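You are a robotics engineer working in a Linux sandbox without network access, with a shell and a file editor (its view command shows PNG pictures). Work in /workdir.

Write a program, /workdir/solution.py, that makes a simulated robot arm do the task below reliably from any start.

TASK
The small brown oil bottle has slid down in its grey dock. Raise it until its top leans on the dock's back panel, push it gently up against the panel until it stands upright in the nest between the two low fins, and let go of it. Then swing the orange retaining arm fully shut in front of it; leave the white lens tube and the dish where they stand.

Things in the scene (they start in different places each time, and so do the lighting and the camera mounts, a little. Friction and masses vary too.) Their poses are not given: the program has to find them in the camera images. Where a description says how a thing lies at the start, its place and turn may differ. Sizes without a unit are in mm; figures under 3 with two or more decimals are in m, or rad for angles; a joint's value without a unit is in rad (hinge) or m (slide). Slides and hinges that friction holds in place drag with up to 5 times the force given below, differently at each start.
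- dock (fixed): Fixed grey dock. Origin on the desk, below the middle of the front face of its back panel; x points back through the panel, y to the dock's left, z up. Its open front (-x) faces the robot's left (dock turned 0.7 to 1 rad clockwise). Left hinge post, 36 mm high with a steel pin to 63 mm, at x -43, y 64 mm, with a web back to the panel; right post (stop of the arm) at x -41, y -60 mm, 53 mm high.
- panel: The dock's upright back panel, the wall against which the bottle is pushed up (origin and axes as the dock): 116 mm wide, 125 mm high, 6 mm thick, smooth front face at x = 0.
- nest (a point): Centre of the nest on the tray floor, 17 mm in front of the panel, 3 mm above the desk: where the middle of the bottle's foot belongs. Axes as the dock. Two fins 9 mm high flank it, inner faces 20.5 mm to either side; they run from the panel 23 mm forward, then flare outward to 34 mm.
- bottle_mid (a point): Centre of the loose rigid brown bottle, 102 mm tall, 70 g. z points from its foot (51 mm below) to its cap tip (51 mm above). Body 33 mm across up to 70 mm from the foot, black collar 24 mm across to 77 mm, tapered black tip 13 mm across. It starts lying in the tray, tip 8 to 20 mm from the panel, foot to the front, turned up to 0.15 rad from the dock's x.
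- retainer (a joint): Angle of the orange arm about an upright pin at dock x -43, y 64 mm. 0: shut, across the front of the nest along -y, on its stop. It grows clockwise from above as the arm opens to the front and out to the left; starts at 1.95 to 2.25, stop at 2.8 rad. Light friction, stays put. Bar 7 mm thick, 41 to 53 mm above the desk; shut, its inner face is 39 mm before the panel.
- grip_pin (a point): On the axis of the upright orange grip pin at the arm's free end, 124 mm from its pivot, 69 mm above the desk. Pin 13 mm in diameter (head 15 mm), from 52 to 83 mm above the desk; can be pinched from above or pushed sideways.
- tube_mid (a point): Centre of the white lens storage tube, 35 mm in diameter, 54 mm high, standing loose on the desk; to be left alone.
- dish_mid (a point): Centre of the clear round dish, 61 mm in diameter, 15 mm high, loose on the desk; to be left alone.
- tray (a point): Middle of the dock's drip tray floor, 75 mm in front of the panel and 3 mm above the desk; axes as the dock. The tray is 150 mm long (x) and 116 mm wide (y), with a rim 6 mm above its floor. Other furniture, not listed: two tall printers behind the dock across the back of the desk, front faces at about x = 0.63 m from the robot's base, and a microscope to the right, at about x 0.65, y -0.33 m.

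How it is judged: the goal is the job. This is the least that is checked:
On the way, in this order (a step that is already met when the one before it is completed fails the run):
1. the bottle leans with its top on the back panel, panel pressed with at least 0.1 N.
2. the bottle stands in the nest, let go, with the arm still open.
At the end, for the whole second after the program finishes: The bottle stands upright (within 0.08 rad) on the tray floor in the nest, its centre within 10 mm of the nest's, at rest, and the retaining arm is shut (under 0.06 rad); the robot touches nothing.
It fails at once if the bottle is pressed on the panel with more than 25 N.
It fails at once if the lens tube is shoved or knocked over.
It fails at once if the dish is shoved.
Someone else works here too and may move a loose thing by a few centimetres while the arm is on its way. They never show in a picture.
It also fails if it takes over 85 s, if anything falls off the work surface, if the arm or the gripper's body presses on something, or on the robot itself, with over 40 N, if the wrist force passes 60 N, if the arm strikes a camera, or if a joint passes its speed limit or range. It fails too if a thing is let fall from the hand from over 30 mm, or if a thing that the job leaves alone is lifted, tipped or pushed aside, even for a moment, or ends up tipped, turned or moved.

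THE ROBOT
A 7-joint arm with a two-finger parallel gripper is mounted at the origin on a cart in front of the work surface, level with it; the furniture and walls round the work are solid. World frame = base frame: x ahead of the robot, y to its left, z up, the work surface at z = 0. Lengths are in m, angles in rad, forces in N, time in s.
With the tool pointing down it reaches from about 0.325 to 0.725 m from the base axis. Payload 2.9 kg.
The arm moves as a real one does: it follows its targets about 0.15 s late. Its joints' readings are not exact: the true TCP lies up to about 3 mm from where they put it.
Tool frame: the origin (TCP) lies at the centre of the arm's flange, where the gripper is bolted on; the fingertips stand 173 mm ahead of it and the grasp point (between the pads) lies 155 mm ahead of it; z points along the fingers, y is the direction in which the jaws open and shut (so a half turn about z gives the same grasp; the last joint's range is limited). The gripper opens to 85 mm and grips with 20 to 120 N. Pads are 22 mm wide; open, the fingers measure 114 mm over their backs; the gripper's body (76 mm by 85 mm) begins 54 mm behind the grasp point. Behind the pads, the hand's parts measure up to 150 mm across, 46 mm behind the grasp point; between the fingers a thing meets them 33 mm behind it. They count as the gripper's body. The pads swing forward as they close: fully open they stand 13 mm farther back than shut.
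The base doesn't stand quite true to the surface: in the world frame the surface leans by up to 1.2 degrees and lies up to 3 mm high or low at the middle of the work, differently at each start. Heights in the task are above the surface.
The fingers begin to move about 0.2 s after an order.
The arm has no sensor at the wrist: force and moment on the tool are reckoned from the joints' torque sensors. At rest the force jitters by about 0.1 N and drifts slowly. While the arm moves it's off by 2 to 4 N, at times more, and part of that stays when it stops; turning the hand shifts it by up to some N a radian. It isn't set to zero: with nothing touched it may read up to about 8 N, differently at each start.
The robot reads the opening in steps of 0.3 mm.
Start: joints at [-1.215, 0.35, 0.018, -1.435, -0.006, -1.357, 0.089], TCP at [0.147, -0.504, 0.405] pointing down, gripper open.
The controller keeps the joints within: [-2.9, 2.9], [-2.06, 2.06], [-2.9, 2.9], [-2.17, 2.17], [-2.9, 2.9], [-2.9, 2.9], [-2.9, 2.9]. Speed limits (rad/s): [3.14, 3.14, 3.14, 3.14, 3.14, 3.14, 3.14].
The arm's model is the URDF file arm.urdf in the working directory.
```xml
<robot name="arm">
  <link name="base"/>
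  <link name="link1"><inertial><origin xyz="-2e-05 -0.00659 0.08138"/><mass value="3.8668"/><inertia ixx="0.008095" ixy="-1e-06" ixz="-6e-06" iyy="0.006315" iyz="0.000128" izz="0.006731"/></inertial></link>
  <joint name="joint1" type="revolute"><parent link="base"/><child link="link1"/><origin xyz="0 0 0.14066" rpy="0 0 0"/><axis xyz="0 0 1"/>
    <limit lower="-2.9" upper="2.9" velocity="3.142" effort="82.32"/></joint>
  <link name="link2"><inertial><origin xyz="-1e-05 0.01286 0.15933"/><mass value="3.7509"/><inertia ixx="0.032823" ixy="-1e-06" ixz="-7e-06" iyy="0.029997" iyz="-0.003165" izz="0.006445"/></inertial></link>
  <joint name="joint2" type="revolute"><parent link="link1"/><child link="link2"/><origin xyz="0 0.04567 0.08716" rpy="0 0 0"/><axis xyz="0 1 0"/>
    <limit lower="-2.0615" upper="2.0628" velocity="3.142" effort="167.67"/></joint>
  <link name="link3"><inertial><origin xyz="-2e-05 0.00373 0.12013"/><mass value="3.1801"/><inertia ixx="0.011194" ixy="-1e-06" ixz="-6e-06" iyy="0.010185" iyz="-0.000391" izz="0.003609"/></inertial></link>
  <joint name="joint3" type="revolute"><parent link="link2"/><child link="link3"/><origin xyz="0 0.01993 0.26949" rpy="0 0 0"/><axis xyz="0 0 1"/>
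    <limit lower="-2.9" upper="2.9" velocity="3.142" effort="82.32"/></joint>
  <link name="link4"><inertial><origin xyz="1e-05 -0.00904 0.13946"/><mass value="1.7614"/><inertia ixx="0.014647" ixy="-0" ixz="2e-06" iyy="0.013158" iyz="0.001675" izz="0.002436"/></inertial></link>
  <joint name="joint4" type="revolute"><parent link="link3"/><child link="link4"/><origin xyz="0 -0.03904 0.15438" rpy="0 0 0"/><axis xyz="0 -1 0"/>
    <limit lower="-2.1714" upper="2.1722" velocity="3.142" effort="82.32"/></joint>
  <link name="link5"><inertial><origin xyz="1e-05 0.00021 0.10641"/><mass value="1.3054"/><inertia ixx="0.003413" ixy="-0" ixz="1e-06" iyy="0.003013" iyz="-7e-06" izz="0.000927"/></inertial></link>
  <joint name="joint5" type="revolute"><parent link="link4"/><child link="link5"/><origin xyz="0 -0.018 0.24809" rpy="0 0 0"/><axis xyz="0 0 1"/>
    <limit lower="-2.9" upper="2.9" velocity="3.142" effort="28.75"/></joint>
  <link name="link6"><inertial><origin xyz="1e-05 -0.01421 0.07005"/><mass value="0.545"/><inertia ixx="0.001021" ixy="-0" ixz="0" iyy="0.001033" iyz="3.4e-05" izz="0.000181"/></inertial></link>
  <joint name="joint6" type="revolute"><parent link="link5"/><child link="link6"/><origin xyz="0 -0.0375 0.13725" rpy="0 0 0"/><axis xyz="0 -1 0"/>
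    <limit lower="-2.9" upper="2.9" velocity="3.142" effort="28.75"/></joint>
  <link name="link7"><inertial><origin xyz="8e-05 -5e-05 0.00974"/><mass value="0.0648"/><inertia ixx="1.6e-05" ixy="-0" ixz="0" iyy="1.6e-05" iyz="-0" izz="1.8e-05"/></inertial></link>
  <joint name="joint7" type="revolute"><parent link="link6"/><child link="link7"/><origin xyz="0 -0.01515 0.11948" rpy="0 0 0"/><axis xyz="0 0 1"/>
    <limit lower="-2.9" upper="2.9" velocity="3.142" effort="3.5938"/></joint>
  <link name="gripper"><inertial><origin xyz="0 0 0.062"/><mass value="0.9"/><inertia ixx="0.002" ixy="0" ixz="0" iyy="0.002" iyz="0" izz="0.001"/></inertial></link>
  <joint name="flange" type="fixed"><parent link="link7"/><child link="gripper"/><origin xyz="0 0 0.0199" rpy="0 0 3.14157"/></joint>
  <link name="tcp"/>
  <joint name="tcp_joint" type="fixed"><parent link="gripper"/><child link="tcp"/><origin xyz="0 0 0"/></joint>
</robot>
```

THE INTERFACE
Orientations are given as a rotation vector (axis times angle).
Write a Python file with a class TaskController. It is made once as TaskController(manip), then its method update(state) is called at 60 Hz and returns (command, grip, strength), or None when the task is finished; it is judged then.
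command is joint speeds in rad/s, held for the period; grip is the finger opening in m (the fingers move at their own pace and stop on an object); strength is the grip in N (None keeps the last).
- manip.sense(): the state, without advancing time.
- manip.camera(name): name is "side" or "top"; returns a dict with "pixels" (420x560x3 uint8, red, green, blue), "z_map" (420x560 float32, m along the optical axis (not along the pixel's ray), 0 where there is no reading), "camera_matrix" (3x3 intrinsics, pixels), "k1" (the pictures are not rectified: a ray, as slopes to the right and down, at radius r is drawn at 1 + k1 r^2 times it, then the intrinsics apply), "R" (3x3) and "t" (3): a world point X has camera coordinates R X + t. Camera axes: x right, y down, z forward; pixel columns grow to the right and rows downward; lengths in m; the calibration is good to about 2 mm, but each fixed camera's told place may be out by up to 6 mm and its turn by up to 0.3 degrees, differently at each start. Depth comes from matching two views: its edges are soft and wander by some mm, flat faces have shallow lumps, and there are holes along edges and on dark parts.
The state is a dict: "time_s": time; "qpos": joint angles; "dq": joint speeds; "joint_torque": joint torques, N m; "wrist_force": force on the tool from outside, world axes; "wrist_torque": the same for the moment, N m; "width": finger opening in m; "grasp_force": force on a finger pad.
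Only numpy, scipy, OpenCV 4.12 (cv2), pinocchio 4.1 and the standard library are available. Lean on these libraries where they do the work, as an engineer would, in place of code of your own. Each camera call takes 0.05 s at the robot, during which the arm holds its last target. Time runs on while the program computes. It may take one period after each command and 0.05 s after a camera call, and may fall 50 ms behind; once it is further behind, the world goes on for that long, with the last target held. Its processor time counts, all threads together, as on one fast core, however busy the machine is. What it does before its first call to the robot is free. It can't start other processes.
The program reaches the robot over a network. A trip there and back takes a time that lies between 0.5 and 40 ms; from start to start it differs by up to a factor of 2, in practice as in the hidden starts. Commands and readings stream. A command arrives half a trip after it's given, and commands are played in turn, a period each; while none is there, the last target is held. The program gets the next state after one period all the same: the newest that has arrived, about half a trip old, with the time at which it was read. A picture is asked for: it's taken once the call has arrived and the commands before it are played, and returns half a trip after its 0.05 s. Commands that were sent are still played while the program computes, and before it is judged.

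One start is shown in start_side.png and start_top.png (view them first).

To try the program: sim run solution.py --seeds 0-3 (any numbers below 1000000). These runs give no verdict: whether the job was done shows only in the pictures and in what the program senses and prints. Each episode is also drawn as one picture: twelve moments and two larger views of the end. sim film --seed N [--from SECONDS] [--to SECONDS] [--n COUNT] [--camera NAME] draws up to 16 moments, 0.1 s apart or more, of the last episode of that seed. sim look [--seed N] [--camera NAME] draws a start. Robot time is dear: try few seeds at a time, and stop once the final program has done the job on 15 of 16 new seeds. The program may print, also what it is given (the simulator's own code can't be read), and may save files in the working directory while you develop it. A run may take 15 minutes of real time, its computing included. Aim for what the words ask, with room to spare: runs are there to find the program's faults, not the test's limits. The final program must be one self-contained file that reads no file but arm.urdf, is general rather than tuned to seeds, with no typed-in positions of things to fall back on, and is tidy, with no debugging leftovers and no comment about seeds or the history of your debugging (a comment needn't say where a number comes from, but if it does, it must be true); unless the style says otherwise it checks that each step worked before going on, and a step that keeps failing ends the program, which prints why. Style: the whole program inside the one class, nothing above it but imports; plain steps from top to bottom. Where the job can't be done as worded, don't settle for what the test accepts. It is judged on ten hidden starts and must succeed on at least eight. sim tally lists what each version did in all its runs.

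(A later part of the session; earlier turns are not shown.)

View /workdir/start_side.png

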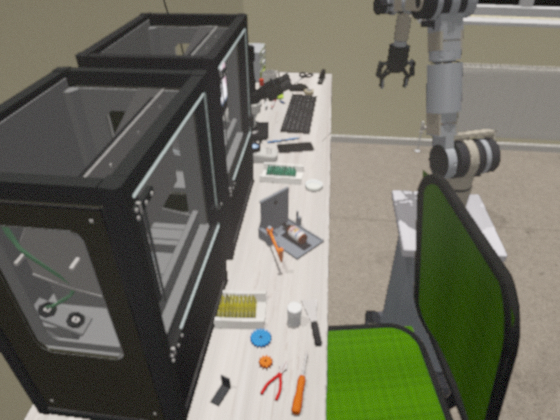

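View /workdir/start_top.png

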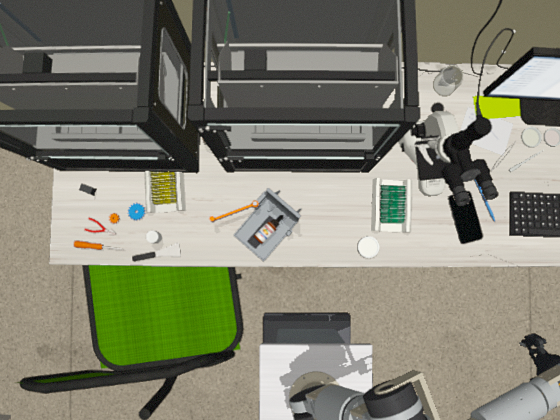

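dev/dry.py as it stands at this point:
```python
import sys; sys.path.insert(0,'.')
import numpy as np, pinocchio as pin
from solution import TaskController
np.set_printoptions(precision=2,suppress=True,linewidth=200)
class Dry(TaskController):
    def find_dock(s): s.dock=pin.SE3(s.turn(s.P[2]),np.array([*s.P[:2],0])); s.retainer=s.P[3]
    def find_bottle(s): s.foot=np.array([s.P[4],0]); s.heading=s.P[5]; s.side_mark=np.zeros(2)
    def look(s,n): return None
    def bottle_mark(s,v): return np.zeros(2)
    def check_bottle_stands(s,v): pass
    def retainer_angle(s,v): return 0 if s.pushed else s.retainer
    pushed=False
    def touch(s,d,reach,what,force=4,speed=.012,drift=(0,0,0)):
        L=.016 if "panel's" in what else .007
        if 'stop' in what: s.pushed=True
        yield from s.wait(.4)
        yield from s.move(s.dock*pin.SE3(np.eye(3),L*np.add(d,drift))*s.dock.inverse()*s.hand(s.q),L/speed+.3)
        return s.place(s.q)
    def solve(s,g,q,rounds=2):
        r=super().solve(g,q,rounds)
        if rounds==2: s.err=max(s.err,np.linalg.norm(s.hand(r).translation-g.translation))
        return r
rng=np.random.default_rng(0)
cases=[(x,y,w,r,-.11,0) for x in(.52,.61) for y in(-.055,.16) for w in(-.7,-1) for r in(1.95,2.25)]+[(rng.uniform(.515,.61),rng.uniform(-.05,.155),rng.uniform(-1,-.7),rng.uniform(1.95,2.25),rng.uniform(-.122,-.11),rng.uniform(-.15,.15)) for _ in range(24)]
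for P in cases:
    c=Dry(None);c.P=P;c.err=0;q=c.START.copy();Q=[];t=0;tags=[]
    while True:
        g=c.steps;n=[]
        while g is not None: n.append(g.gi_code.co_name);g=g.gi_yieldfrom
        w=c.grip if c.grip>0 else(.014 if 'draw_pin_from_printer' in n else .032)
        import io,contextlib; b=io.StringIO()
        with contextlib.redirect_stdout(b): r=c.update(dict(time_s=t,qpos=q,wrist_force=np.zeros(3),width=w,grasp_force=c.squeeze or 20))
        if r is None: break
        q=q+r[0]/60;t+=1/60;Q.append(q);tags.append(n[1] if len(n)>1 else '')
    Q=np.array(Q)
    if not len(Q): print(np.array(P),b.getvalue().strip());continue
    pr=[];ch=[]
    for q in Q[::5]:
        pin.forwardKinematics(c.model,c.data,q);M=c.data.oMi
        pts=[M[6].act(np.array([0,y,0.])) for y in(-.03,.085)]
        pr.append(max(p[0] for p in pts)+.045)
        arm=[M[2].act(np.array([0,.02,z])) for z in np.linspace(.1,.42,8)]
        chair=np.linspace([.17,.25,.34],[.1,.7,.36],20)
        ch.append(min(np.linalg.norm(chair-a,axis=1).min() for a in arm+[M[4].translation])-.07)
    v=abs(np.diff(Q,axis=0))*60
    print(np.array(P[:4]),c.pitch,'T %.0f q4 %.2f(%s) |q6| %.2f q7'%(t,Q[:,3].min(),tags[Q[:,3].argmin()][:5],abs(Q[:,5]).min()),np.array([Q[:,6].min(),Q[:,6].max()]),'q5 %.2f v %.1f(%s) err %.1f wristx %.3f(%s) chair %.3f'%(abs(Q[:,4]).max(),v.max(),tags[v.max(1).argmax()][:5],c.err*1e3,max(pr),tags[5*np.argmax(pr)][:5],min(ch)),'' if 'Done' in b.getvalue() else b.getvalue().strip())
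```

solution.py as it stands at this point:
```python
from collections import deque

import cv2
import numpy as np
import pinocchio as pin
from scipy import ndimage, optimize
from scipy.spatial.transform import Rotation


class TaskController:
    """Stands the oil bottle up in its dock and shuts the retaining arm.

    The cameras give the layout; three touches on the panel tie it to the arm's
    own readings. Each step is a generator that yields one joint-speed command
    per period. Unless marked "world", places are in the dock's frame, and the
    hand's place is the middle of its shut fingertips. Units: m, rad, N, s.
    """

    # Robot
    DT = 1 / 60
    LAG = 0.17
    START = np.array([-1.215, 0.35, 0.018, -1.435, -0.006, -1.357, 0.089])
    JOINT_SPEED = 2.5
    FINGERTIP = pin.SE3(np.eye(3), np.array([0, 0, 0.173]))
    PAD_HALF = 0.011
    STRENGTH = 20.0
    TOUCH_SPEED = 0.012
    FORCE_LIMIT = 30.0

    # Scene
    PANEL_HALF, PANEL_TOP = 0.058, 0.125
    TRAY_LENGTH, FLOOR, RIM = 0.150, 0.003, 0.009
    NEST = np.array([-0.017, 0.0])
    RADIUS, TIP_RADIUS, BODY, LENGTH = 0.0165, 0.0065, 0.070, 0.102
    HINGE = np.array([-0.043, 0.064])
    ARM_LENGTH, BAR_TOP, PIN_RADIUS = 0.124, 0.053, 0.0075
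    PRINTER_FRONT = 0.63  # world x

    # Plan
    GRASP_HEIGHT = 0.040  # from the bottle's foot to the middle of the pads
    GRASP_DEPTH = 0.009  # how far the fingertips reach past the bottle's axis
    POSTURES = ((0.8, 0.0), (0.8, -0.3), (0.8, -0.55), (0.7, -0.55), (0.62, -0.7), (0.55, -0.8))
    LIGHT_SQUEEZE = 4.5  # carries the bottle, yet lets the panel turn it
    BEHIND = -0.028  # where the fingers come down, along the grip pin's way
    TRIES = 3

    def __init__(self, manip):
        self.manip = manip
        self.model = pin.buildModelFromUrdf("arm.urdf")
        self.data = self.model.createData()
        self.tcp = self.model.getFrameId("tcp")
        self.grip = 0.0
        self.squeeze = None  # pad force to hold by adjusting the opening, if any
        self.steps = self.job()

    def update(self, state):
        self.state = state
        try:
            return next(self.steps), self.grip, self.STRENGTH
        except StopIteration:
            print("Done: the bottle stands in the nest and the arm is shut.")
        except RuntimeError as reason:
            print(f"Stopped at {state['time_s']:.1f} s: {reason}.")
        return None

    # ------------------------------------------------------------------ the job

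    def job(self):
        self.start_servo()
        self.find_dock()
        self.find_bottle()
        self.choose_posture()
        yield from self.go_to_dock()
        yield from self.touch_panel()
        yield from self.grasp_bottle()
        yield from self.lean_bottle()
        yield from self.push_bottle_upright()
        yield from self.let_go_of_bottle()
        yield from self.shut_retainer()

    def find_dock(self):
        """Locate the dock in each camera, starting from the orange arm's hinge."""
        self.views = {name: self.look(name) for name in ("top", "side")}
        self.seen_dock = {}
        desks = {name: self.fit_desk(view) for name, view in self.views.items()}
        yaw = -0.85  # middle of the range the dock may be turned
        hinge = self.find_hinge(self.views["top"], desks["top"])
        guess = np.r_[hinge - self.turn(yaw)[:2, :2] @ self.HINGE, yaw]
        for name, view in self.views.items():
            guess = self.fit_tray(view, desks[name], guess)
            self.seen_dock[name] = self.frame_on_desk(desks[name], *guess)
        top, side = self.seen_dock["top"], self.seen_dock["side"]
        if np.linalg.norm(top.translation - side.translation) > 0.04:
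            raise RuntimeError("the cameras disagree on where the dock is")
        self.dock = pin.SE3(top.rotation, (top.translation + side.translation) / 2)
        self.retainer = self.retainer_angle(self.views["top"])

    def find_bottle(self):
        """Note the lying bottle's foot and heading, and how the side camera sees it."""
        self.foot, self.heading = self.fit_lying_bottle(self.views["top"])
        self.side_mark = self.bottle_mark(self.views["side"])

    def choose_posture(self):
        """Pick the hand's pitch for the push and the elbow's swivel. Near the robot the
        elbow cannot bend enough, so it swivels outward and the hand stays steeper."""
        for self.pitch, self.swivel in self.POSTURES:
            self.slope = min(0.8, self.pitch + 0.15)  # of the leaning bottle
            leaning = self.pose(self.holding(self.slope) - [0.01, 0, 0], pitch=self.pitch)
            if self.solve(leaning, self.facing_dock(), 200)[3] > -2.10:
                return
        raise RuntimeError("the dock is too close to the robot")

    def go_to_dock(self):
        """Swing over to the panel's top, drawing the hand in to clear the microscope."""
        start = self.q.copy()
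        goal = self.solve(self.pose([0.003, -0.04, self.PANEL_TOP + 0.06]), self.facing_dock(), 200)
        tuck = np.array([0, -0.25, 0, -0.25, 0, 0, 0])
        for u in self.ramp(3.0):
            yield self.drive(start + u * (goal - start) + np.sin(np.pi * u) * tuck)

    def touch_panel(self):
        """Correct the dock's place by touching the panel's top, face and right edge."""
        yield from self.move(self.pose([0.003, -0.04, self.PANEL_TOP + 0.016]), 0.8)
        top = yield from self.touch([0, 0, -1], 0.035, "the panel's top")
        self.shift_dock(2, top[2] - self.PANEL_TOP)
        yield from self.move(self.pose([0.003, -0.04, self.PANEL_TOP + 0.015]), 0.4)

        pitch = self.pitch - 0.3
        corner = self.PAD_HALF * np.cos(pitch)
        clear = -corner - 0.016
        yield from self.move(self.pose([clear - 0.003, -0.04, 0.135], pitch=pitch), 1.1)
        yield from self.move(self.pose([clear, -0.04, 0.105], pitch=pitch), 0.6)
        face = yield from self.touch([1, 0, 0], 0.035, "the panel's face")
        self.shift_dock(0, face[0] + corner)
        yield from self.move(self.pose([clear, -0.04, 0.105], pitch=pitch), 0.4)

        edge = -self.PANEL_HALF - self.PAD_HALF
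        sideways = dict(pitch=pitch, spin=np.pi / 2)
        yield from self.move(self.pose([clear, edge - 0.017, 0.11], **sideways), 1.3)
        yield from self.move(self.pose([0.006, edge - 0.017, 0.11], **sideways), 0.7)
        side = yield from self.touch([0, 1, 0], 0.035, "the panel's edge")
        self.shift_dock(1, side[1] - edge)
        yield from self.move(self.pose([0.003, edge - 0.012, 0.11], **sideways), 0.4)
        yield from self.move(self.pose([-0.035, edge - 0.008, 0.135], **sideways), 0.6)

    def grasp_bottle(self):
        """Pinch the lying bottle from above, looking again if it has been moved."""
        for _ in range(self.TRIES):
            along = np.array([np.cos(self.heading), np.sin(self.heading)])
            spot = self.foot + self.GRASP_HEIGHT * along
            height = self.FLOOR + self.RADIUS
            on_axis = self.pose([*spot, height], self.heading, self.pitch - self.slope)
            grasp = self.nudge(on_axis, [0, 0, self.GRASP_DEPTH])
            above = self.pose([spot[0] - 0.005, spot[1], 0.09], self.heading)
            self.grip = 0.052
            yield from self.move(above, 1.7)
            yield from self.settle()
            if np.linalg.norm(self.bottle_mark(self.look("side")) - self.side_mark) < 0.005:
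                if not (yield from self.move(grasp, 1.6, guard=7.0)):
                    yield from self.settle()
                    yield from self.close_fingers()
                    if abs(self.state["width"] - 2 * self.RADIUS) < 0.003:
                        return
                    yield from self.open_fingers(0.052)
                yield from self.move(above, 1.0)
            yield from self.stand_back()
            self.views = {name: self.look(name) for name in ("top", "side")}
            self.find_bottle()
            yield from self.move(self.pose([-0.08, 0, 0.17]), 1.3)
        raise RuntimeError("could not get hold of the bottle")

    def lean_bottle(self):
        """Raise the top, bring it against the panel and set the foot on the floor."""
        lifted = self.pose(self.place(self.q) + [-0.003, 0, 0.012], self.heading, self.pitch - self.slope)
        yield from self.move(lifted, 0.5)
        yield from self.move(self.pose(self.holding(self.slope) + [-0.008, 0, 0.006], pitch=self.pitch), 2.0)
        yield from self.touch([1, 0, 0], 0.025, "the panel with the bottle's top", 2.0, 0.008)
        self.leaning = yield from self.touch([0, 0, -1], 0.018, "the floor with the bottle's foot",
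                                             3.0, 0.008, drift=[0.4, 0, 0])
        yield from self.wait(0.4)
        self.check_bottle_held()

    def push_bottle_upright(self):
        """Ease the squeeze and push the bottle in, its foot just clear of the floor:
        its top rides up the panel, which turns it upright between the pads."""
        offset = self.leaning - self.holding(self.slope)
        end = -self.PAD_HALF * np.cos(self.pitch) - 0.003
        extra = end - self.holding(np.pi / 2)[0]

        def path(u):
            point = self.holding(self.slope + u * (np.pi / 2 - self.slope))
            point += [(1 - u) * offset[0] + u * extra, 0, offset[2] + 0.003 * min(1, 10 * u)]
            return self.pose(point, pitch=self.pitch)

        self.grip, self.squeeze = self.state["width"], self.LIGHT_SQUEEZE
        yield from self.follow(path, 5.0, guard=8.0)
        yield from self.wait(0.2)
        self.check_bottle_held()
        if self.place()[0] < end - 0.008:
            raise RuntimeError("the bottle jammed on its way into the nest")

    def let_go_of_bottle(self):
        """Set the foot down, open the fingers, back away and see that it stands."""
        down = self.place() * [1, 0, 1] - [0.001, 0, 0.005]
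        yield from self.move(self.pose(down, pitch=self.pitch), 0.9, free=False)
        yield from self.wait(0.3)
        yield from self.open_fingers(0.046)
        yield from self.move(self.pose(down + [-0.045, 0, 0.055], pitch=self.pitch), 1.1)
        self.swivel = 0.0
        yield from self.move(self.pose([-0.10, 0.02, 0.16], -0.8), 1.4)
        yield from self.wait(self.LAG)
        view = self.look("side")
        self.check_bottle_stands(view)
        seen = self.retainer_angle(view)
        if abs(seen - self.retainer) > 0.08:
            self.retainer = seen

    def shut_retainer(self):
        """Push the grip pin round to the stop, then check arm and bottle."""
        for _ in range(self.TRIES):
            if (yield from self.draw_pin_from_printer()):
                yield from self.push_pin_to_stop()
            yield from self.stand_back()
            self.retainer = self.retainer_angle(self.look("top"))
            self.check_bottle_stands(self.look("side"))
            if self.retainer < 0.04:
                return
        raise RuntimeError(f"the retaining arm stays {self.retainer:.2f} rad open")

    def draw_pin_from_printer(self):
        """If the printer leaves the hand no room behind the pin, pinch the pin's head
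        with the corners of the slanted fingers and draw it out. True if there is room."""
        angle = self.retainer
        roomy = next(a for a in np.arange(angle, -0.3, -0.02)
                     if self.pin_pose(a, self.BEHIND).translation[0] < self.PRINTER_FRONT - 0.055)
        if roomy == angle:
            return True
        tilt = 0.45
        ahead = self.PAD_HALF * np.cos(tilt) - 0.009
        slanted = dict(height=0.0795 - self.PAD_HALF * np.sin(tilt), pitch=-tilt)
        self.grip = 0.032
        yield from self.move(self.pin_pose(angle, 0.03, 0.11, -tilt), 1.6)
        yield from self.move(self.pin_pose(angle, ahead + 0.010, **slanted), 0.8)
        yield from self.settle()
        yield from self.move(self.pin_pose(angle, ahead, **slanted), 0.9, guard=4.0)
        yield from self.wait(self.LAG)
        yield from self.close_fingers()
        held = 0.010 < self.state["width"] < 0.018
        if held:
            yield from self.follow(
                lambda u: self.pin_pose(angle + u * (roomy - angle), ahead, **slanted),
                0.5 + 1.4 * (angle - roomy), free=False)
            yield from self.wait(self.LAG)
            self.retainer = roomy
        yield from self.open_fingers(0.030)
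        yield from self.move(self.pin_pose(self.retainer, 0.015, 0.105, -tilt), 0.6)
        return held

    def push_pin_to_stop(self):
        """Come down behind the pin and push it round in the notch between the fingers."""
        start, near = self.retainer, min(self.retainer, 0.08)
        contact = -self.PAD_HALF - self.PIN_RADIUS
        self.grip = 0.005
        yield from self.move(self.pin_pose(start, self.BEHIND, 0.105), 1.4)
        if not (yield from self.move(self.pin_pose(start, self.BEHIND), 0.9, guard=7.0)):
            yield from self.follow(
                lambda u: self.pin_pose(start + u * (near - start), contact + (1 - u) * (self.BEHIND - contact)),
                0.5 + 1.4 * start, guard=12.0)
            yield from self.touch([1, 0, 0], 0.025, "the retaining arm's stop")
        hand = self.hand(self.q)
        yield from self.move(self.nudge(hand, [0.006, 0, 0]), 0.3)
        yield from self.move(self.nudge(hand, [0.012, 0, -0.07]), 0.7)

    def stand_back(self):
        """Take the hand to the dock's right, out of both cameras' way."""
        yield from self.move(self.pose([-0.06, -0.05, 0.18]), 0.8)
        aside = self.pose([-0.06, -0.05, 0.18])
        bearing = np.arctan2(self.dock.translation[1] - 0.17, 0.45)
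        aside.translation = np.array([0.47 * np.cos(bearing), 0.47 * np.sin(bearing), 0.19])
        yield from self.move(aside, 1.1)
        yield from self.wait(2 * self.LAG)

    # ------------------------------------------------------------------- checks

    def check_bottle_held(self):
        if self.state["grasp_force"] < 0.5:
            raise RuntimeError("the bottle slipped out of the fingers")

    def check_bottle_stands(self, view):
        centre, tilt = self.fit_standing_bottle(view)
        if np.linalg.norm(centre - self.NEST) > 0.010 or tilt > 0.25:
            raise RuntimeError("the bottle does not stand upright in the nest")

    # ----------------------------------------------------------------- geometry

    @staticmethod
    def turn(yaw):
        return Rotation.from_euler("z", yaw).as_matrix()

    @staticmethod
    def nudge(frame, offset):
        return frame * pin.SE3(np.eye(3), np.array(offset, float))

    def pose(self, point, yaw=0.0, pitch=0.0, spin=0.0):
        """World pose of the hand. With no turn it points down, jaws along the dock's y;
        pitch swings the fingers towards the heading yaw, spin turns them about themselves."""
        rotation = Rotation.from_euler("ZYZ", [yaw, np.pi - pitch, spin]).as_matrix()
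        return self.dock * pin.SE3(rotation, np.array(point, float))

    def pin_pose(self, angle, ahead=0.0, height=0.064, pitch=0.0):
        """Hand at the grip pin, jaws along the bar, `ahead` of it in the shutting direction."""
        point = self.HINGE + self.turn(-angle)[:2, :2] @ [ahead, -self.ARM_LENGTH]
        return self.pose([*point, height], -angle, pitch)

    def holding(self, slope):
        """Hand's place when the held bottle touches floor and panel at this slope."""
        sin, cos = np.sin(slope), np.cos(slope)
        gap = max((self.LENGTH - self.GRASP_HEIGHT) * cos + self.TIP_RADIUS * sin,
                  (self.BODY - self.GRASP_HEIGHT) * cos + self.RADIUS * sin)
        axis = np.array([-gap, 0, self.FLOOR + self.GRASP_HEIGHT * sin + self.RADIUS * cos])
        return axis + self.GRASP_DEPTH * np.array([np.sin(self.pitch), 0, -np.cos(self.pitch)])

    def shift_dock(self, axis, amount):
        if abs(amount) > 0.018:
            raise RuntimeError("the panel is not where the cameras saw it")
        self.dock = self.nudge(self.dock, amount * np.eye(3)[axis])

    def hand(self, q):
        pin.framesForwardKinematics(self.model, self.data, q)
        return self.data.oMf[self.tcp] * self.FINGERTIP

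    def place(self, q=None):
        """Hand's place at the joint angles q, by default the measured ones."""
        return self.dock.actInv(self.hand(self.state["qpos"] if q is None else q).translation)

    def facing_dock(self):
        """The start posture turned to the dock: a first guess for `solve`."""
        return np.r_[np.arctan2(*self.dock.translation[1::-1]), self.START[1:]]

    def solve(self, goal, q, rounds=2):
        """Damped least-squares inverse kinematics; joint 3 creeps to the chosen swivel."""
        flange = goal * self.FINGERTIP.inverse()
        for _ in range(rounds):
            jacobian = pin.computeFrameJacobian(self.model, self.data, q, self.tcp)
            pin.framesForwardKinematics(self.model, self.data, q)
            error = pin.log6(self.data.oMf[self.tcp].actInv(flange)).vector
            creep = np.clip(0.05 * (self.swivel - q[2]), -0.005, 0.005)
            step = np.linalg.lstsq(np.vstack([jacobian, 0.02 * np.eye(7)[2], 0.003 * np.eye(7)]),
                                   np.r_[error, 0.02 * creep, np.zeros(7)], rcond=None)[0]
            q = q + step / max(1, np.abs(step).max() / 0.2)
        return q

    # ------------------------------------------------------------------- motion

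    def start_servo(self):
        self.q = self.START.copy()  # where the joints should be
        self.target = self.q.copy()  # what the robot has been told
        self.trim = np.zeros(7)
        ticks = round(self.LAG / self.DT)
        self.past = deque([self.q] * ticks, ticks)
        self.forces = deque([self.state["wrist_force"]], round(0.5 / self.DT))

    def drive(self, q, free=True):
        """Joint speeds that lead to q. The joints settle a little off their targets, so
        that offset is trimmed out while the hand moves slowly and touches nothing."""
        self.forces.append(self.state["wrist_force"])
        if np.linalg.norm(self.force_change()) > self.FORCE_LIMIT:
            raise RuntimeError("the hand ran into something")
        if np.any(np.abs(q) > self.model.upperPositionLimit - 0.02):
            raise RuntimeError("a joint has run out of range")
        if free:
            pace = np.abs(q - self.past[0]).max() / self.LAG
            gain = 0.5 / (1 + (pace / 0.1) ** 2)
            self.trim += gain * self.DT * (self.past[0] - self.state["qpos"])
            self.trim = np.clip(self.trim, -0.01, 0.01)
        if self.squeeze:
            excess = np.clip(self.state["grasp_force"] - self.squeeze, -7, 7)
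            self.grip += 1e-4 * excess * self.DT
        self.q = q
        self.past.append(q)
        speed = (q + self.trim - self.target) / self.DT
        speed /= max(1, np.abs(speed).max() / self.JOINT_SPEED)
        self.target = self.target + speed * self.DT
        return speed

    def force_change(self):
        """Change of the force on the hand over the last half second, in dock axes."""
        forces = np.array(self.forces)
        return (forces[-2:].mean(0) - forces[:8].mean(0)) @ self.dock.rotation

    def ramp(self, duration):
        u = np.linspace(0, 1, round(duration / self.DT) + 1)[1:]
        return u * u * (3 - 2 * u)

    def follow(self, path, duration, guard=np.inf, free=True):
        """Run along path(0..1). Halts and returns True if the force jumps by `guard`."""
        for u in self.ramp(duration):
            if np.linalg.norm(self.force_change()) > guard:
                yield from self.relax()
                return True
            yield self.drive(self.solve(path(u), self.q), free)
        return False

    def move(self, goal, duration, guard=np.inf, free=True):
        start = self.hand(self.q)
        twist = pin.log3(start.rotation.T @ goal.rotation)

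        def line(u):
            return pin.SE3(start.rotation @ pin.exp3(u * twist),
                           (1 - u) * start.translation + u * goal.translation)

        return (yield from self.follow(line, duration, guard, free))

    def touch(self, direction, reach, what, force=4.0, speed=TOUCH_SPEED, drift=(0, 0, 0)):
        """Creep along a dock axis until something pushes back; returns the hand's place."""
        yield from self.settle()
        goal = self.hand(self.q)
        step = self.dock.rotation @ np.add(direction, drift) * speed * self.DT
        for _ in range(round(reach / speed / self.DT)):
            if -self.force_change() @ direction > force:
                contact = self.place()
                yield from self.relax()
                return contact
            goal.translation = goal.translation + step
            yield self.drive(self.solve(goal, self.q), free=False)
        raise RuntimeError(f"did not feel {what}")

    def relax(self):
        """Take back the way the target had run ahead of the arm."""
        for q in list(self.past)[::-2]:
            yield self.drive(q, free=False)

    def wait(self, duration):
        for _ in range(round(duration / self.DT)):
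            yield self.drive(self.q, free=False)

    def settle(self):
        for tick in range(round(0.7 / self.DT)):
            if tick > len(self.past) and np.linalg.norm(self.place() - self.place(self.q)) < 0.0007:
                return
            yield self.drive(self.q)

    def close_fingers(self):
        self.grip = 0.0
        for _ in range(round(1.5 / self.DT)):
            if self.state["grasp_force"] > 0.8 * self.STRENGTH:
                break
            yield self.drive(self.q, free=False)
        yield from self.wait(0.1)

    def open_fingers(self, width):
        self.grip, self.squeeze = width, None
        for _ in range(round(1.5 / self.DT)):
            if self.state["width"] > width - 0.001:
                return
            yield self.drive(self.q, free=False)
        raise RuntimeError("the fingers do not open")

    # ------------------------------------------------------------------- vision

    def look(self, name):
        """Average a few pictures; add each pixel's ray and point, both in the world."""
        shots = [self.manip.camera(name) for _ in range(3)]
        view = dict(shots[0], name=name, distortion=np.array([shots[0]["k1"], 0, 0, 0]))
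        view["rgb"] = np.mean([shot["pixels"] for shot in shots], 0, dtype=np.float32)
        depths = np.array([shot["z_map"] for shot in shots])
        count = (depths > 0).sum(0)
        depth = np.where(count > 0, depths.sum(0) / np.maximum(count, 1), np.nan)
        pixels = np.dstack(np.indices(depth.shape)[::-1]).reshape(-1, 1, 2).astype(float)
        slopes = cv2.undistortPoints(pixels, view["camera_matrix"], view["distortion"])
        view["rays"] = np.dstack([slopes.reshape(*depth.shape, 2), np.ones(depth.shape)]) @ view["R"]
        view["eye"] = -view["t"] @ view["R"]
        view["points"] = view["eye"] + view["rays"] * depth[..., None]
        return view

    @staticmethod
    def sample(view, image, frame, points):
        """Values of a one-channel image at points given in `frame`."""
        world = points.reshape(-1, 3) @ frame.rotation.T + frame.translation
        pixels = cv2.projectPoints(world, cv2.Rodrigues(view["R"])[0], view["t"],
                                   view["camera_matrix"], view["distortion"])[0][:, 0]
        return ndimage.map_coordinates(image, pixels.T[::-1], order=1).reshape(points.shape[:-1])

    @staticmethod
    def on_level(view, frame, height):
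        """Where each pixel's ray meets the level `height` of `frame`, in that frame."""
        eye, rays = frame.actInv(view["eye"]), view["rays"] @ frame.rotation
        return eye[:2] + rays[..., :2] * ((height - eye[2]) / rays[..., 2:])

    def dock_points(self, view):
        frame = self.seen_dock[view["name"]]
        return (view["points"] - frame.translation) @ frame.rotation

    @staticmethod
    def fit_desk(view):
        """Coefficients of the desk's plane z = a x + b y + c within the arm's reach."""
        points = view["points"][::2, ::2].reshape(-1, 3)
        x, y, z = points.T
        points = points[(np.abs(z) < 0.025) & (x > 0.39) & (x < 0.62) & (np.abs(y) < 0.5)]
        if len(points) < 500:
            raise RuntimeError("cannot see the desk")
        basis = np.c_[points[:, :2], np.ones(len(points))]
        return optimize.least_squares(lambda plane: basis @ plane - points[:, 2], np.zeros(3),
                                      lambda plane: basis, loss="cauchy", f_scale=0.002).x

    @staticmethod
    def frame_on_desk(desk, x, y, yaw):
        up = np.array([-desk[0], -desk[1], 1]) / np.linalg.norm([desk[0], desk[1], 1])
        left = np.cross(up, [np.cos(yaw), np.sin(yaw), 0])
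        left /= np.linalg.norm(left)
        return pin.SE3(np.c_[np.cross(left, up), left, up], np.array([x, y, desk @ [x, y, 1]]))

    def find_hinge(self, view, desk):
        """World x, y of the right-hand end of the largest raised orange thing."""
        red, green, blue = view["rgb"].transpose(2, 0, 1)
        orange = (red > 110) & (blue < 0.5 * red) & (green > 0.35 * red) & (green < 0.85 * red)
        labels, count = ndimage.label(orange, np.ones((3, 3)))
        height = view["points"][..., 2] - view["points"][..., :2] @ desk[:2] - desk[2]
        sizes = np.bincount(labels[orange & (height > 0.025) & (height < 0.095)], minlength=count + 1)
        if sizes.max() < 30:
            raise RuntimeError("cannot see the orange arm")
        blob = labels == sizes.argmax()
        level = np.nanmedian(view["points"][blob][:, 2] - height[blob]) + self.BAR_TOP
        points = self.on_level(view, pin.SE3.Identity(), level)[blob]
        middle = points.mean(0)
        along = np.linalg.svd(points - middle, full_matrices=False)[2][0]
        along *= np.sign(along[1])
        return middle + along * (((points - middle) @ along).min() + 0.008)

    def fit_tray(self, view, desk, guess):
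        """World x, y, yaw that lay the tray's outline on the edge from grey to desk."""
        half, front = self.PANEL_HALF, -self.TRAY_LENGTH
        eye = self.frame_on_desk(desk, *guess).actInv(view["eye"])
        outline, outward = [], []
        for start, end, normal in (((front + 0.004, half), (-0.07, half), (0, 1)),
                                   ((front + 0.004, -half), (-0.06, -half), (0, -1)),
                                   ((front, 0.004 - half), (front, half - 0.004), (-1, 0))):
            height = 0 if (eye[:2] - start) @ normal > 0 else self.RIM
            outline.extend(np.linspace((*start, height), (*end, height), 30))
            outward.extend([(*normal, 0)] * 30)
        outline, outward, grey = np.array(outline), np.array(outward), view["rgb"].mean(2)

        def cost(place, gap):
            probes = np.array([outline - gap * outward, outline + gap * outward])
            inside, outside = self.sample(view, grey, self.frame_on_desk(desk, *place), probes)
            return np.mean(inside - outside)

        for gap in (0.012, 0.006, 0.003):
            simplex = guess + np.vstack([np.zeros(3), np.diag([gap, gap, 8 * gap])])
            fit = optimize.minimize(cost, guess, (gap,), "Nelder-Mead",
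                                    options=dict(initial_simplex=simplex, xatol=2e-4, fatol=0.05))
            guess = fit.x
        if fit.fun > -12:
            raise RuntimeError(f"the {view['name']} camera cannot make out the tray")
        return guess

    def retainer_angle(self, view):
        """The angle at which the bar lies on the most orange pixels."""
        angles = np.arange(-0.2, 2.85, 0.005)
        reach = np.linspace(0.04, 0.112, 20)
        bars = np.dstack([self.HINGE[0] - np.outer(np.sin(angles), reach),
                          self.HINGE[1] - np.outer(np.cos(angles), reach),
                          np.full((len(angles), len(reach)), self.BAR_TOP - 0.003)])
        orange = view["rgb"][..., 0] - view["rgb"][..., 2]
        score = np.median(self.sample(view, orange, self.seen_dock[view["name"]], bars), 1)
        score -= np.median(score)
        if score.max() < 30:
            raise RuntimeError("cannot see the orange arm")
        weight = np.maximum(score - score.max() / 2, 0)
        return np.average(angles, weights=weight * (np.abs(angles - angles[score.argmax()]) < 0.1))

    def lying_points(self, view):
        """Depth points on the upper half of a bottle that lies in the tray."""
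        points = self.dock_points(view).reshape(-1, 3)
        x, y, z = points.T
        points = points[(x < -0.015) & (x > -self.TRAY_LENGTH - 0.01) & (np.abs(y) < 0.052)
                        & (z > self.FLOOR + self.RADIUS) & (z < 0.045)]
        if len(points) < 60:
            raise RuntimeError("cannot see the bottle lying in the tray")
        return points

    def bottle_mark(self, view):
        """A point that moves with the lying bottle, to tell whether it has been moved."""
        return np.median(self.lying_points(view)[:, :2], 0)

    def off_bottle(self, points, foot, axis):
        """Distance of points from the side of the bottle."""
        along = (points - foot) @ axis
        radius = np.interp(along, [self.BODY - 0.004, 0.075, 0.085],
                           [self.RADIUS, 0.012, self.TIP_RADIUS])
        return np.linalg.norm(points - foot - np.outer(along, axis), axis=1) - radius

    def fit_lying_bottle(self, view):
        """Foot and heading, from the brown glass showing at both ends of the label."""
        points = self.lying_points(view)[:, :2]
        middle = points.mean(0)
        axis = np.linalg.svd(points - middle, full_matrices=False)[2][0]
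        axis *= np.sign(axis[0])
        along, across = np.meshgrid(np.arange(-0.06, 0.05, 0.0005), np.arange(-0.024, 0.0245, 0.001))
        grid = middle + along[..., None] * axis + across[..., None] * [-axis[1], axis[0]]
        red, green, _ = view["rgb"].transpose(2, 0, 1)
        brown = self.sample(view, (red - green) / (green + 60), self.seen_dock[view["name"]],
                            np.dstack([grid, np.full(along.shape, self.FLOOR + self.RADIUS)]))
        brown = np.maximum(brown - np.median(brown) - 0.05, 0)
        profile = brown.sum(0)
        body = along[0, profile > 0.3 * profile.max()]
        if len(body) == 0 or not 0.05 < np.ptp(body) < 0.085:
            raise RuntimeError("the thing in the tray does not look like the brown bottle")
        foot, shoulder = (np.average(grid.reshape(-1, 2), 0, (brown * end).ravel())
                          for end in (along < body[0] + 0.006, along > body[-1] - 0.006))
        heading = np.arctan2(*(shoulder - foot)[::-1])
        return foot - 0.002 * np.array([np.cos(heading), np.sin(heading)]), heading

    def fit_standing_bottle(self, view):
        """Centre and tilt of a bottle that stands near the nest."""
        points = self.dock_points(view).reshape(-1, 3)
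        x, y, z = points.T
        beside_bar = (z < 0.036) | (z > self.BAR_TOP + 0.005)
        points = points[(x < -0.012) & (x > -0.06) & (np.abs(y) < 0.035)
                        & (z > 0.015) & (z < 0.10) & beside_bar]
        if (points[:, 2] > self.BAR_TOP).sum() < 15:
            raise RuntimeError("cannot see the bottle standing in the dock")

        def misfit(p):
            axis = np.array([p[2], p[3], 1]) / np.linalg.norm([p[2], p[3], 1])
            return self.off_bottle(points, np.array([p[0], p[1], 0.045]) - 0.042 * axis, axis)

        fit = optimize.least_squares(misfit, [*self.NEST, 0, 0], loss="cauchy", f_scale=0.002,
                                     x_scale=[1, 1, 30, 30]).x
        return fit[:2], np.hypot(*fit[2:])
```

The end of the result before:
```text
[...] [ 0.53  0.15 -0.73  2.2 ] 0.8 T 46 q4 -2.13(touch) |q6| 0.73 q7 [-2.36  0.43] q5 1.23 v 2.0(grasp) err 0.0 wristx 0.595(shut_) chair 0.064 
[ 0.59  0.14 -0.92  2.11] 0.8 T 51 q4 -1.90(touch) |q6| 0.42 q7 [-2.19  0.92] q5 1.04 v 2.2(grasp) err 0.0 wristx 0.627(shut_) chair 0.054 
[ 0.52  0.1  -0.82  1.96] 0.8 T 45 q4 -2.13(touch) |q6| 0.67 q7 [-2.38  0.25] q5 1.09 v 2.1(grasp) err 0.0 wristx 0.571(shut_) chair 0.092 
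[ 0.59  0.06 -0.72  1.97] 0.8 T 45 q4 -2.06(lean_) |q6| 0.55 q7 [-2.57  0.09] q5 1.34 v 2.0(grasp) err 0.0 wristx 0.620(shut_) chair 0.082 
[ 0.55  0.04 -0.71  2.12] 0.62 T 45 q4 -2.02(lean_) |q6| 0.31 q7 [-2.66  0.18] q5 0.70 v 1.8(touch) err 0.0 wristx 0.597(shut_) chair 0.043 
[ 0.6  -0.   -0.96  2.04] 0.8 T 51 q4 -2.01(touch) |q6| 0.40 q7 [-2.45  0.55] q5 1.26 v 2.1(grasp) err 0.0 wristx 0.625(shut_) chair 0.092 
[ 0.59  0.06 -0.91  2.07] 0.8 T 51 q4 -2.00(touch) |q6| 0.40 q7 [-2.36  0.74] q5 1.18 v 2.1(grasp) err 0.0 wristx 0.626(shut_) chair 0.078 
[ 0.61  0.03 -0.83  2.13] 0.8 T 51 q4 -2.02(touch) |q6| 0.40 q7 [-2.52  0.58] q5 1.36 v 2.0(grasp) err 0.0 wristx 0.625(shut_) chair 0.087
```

```bash
cd /workdir; python3 - <<'E'
s=open('solution.py').read()
def rep(a,b,n=1):
    global s
    assert s.count(a)>=1,a
    s=s.replace(a,b)
def between(a,b,new):
    global s
    i=s.index(a);j=s.index(b,i);s=s[:i]+new+s[j:]
between("    def go_to_dock","    def grasp_bottle",'''    def go_to_dock(self):
        """Swing over to the panel, drawing the hand in to clear the microscope."""
        start = self.q.copy()
        above = self.pose([-0.035, -0.04, self.PANEL_TOP + 0.05], pitch=self.TOUCH_PITCH)
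        goal = self.solve(above, self.facing_dock(), 200)
        tuck = np.array([0, -0.2, 0, -0.2, 0, 0, 0])
        for u in self.ramp(3.0):
            yield self.drive(start + u * (goal - start) + np.sin(np.pi * u) * tuck)

    def touch_panel(self):
        """Correct the dock's place by touching the panel's face, top and right edge."""
        pitch, top = self.TOUCH_PITCH, self.PANEL_TOP
        forward, down = self.PAD_HALF * np.cos(pitch), self.PAD_HALF * np.sin(pitch)  # tip corners
        yield from self.move(self.pose([-forward - 0.018, -0.04, top - 0.022], pitch=pitch), 1.1)
        contact = yield from self.touch([1, 0, 0], 0.04, "the panel's face")
        self.shift_dock(0, contact[0] + forward)
        yield from self.move(self.pose([-forward - 0.010, -0.04, top - 0.020], pitch=pitch), 0.4)

        yield from self.move(self.pose([-forward - 0.008, -0.04, top + 0.022], pitch=pitch), 0.7)
        yield from self.move(self.pose([forward, -0.04, top + down + 0.016], pitch=pitch), 0.7)
        contact = yield from self.touch([0, 0, -1], 0.035, "the panel's top")
        self.shift_dock(2, contact[2] - down - top)
        yield from self.move(self.pose([forward, -0.04, top + 0.022], pitch=pitch), 0.5)

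        edge = -self.PANEL_HALF - self.PAD_HALF
        sideways = dict(pitch=pitch, spin=np.pi / 2)
        yield from self.move(self.pose([0.002, edge - 0.018, top + 0.018], **sideways), 1.3)
        yield from self.move(self.pose([0.005, edge - 0.018, top - 0.014], **sideways), 0.7)
        contact = yield from self.touch([0, 1, 0], 0.04, "the panel's edge")
        self.shift_dock(1, contact[1] - edge)
        yield from self.move(self.pose([0.003, edge - 0.010, top - 0.010], **sideways), 0.4)
        yield from self.move(self.pose([-0.035, edge - 0.005, top + 0.010], **sideways), 0.6)

''')
rep("    POSTURES =","    TOUCH_PITCH = 0.35\n    POSTURES =")
rep("(0.55, -0.8))","(0.52, -0.85))")
rep("pitch=0.0, spin=0.0)","pitch=0.0, spin=np.pi)")
rep("return self.pose([*point, height], -angle, pitch)","return self.pose([*point, height], -angle, pitch, spin=0.0)")
rep("self.START[1:]]","self.START[1:6], 1.5]")
rep("self.pose([-0.10, 0.02, 0.16], -0.8)","self.pose([-0.10, 0.02, 0.16], 0.5)")
rep("self.PRINTER_FRONT - 0.055","self.PRINTER_FRONT - 0.065")
between("    def stand_back","    # ------------------------------------------------------------------- checks",'''    def stand_back(self):
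        """Lift the hand and take it to the dock's right, out of both cameras' way."""
        goal = self.hand(self.q)
        goal.translation = self.dock.act(np.array([-0.07, -0.04, 0.18]))
        yield from self.move(goal, 0.8)
        bearing = np.arctan2(self.dock.translation[1] - 0.18, 0.45)
        goal.translation = np.array([0.45 * np.cos(bearing), 0.45 * np.sin(bearing), 0.19])
        yield from self.move(goal, 1.1)
        yield from self.wait(2 * self.LAG)

''')
rep("            yield from self.move(self.pose([-0.08, 0, 0.17]), 1.3)\n","            yield from self.move(self.pose([-0.08, 0, 0.17]), 1.3)\n")
open('solution.py','w').write(s)
E
sed -i 's/for x in(.52,.61) for y in(-.055,.16)/for x in(.527,.61) for y in(-.05,.16)/' dev/dry.py; export OMP_NUM_THREADS=1; python3 dev/dry.py
```

```text
[ 0.53 -0.05 -0.7   1.95] 0.52 T 45 q4 -2.06(let_g) |q6| 0.30 q7 [-2.73  1.15] q5 0.79 v 1.8(touch) err 0.0 wristx 0.603(grasp) chair 0.032 
[ 0.53 -0.05 -0.7   2.25] 0.52 T 45 q4 -2.06(let_g) |q6| 0.30 q7 [-2.73  1.15] q5 0.79 v 1.8(touch) err 0.0 wristx 0.603(grasp) chair 0.032 
[ 0.53 -0.05 -1.    1.95] 0.8 T 45 q4 -2.10(push_) |q6| 0.50 q7 [-2.43  2.4 ] q5 1.06 v 2.0(let_g) err 0.0 wristx 0.609(shut_) chair 0.076 
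[ 0.53 -0.05 -1.    2.25] 0.8 T 51 q4 -2.10(push_) |q6| 0.33 q7 [-2.43  2.4 ] q5 1.06 v 2.0(let_g) err 0.0 wristx 0.613(shut_) chair 0.076 
[ 0.53  0.16 -0.7   1.95] 0.8 T 45 q4 -2.06(push_) |q6| 0.71 q7 [-2.3   2.51] q5 1.24 v 2.0(let_g) err 0.0 wristx 0.553(shut_) chair 0.084 
[ 0.53  0.16 -0.7   2.25] 0.8 T 46 q4 -2.06(push_) |q6| 0.71 q7 [-2.3   2.51] q5 1.24 v 2.0(let_g) err 0.0 wristx 0.590(shut_) chair 0.063 
[ 0.53  0.16 -1.    1.95] 0.8 T 45 q4 -1.94(touch) |q6| 0.86 q7 [-2.    2.46] q5 0.93 v 1.8(touch) err 0.0 wristx 0.613(shut_) chair 0.052 
[ 0.53  0.16 -1.    2.25] 0.8 T 51 q4 -1.94(touch) |q6| 0.53 q7 [-2.    2.46] q5 0.93 v 1.8(touch) err 0.0 wristx 0.617(shut_) chair 0.050 
[ 0.61 -0.05 -0.7   1.95] 0.7 T 50 q4 -2.07(lean_) |q6| 0.22 q7 [-2.73  2.26] q5 1.31 v 2.3(lean_) err 0.0 wristx 0.653(grasp) chair 0.065 
[ 0.61 -0.05 -0.7   2.25] 0.7 T 51 q4 -2.07(lean_) |q6| 0.22 q7 [-2.73  2.26] q5 1.31 v 2.3(lean_) err 0.0 wristx 0.653(grasp) chair 0.065 
[ 0.61 -0.05 -1.    1.95] 0.8 T 51 q4 -1.96(lean_) |q6| 0.40 q7 [-2.43  2.42] q5 1.30 v 2.1(let_g) err 0.0 wristx 0.618(let_g) chair 0.096 
[ 0.61 -0.05 -1.    2.25] 0.8 T 51 q4 -1.96(lean_) |q6| 0.41 q7 [-2.43  2.42] q5 1.30 v 2.1(let_g) err 0.0 wristx 0.618(let_g) chair 0.096 
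[ 0.61  0.16 -0.7   1.95] 0.8 T 51 q4 -1.87(lean_) |q6| 0.43 q7 [-2.3   2.36] q5 1.23 v 1.9(let_g) err 0.0 wristx 0.618(shut_) chair 0.051 
[ 0.61  0.16 -0.7   2.25] 0.8 T 51 q4 -1.87(lean_) |q6| 0.43 q7 [-2.3   2.36] q5 1.23 v 1.9(let_g) err 0.0 wristx 0.618(shut_) chair 0.051 
[ 0.61  0.16 -1.    1.95] 0.8 T 51 q4 -1.74(shut_) |q6| 0.46 q7 [-2.    2.31] q5 0.94 v 1.8(touch) err 0.0 wristx 0.623(let_g) chair 0.044 
[ 0.61  0.16 -1.    2.25] 0.8 T 51 q4 -1.74(shut_) |q6| 0.46 q7 [-2.    2.31] q5 0.94 v 1.8(touch) err 0.0 wristx 0.623(let_g) chair 0.044 
[ 0.58  0.01 -0.99  1.95] 0.8 T 51 q4 -1.99(push_) |q6| 0.37 q7 [-2.34  2.46] q5 1.23 v 2.0(let_g) err 0.0 wristx 0.613(shut_) chair 0.095 
[ 0.57  0.1  -0.84  2.23] 0.8 T 51 q4 -1.97(push_) |q6| 0.39 q7 [-2.3   2.45] q5 1.21 v 1.9(let_g) err 0.0 wristx 0.617(shut_) chair 0.070 
[ 0.6  -0.04 -0.78  2.  ] 0.8 T 50 q4 -2.09(lean_) |q6| 0.33 q7 [-2.64  2.51] q5 1.46 v 2.4(let_g) err 0.0 wristx 0.613(shut_) chair 0.065 
[ 0.54  0.04 -0.99  1.99] 0.8 T 51 q4 -2.02(let_g) |q6| 0.36 q7 [-2.27  2.51] q5 1.17 v 1.9(let_g) err 0.0 wristx 0.614(shut_) chair 0.088 
[ 0.57  0.03 -0.7   2.24] 0.7 T 51 q4 -2.07(lean_) |q6| 0.33 q7 [-2.58  2.18] q5 1.05 v 1.9(let_g) err 0.0 wristx 0.616(shut_) chair 0.057 
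[ 0.58  0.03 -0.96  2.17] 0.8 T 51 q4 -1.96(push_) |q6| 0.38 q7 [-2.32  2.45] q5 1.21 v 1.9(let_g) err 0.0 wristx 0.615(shut_) chair 0.090 
[ 0.56  0.13 -0.72  2.06] 0.8 T 46 q4 -2.03(lean_) |q6| 0.72 q7 [-2.34  2.48] q5 1.28 v 2.0(let_g) err 0.0 wristx 0.604(shut_) chair 0.065 
[ 0.57  0.02 -0.88  2.22] 0.8 T 51 q4 -2.07(lean_) |q6| 0.36 q7 [-2.42  2.5 ] q5 1.34 v 2.1(let_g) err 0.0 wristx 0.614(shut_) chair 0.091 
[ 0.52  0.12 -0.76  2.02] 0.8 T 46 q4 -2.10(push_) |q6| 0.72 q7 [-2.33  2.54] q5 1.26 v 2.0(let_g) err 0.0 wristx 0.570(shut_) chair 0.086 
[ 0.55 -0.02 -0.86  2.19] 0.7 T 51 q4 -2.08(lean_) |q6| 0.34 q7 [-2.51  2.18] q5 0.95 v 1.8(let_g) err 0.0 wristx 0.614(shut_) chair 0.077 
[ 0.55 -0.01 -0.97  2.12] 0.8 T 51 q4 -2.09(push_) |q6| 0.34 q7 [-2.38  2.52] q5 1.29 v 2.1(let_g) err 0.0 wristx 0.614(shut_) chair 0.097 
[ 0.53  0.14 -0.89  1.98] 0.8 T 45 q4 -1.97(touch) |q6| 0.79 q7 [-2.15  2.47] q5 1.06 v 1.8(touch) err 0.0 wristx 0.602(shut_) chair 0.063 
[ 0.56  0.15 -0.85  2.08] 0.8 T 51 q4 -1.92(touch) |q6| 0.45 q7 [-2.18  2.44] q5 1.10 v 1.8(touch) err 0.0 wristx 0.618(shut_) chair 0.053 
[ 0.61  0.04 -0.77  2.1 ] 0.8 T 51 q4 -2.04(lean_) |q6| 0.39 q7 [-2.48  2.46] q5 1.41 v 2.2(let_g) err 0.0 wristx 0.615(shut_) chair 0.088 
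[ 0.55  0.1  -0.79  2.23] 0.8 T 51 q4 -2.05(push_) |q6| 0.42 q7 [-2.35  2.5 ] q5 1.27 v 2.0(let_g) err 0.0 wristx 0.616(shut_) chair 0.069 
[ 0.6   0.15 -1.    2.21] 0.8 T 51 q4 -1.77(shut_) |q6| 0.45 q7 [-2.03  2.33] q5 0.96 v 1.8(touch) err 0.0 wristx 0.618(grasp) chair 0.051 
[ 0.53  0.15 -0.73  2.2 ] 0.8 T 46 q4 -2.05(push_) |q6| 0.73 q7 [-2.29  2.51] q5 1.23 v 2.0(let_g) err 0.0 wristx 0.592(shut_) chair 0.065 
[ 0.59  0.14 -0.92  2.11] 0.8 T 51 q4 -1.81(shut_) |q6| 0.42 q7 [-2.13  2.37] q5 1.04 v 1.8(touch) err 0.0 wristx 0.616(shut_) chair 0.060 
[ 0.52  0.1  -0.82  1.96] 0.8 T 45 q4 -2.06(push_) |q6| 0.67 q7 [-2.32  2.45] q5 1.08 v 2.0(let_g) err 0.0 wristx 0.568(shut_) chair 0.093 
[ 0.59  0.06 -0.72  1.97] 0.8 T 51 q4 -2.06(lean_) |q6| 0.36 q7 [-2.51  2.45] q5 1.34 v 2.3(let_g) err 0.0 wristx 0.615(shut_) chair 0.084 
[ 0.55  0.04 -0.71  2.12] 0.62 T 45 q4 -2.03(lean_) |q6| 0.31 q7 [-2.55  1.7 ] q5 0.70 v 1.8(touch) err 0.0 wristx 0.594(shut_) chair 0.044 
[ 0.6  -0.   -0.96  2.04] 0.8 T 51 q4 -1.96(lean_) |q6| 0.39 q7 [-2.38  2.43] q5 1.26 v 2.0(let_g) err 0.0 wristx 0.614(shut_) chair 0.092 
[ 0.59  0.06 -0.91  2.07] 0.8 T 51 q4 -1.91(push_) |q6| 0.40 q7 [-2.3   2.42] q5 1.18 v 1.9(let_g) err 0.0 wristx 0.617(shut_) chair 0.083 
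[ 0.61  0.03 -0.83  2.13] 0.8 T 51 q4 -2.01(lean_) |q6| 0.40 q7 [-2.46  2.44] q5 1.36 v 2.2(let_g) err 0.0 wristx 0.614(shut_) chair 0.092
```

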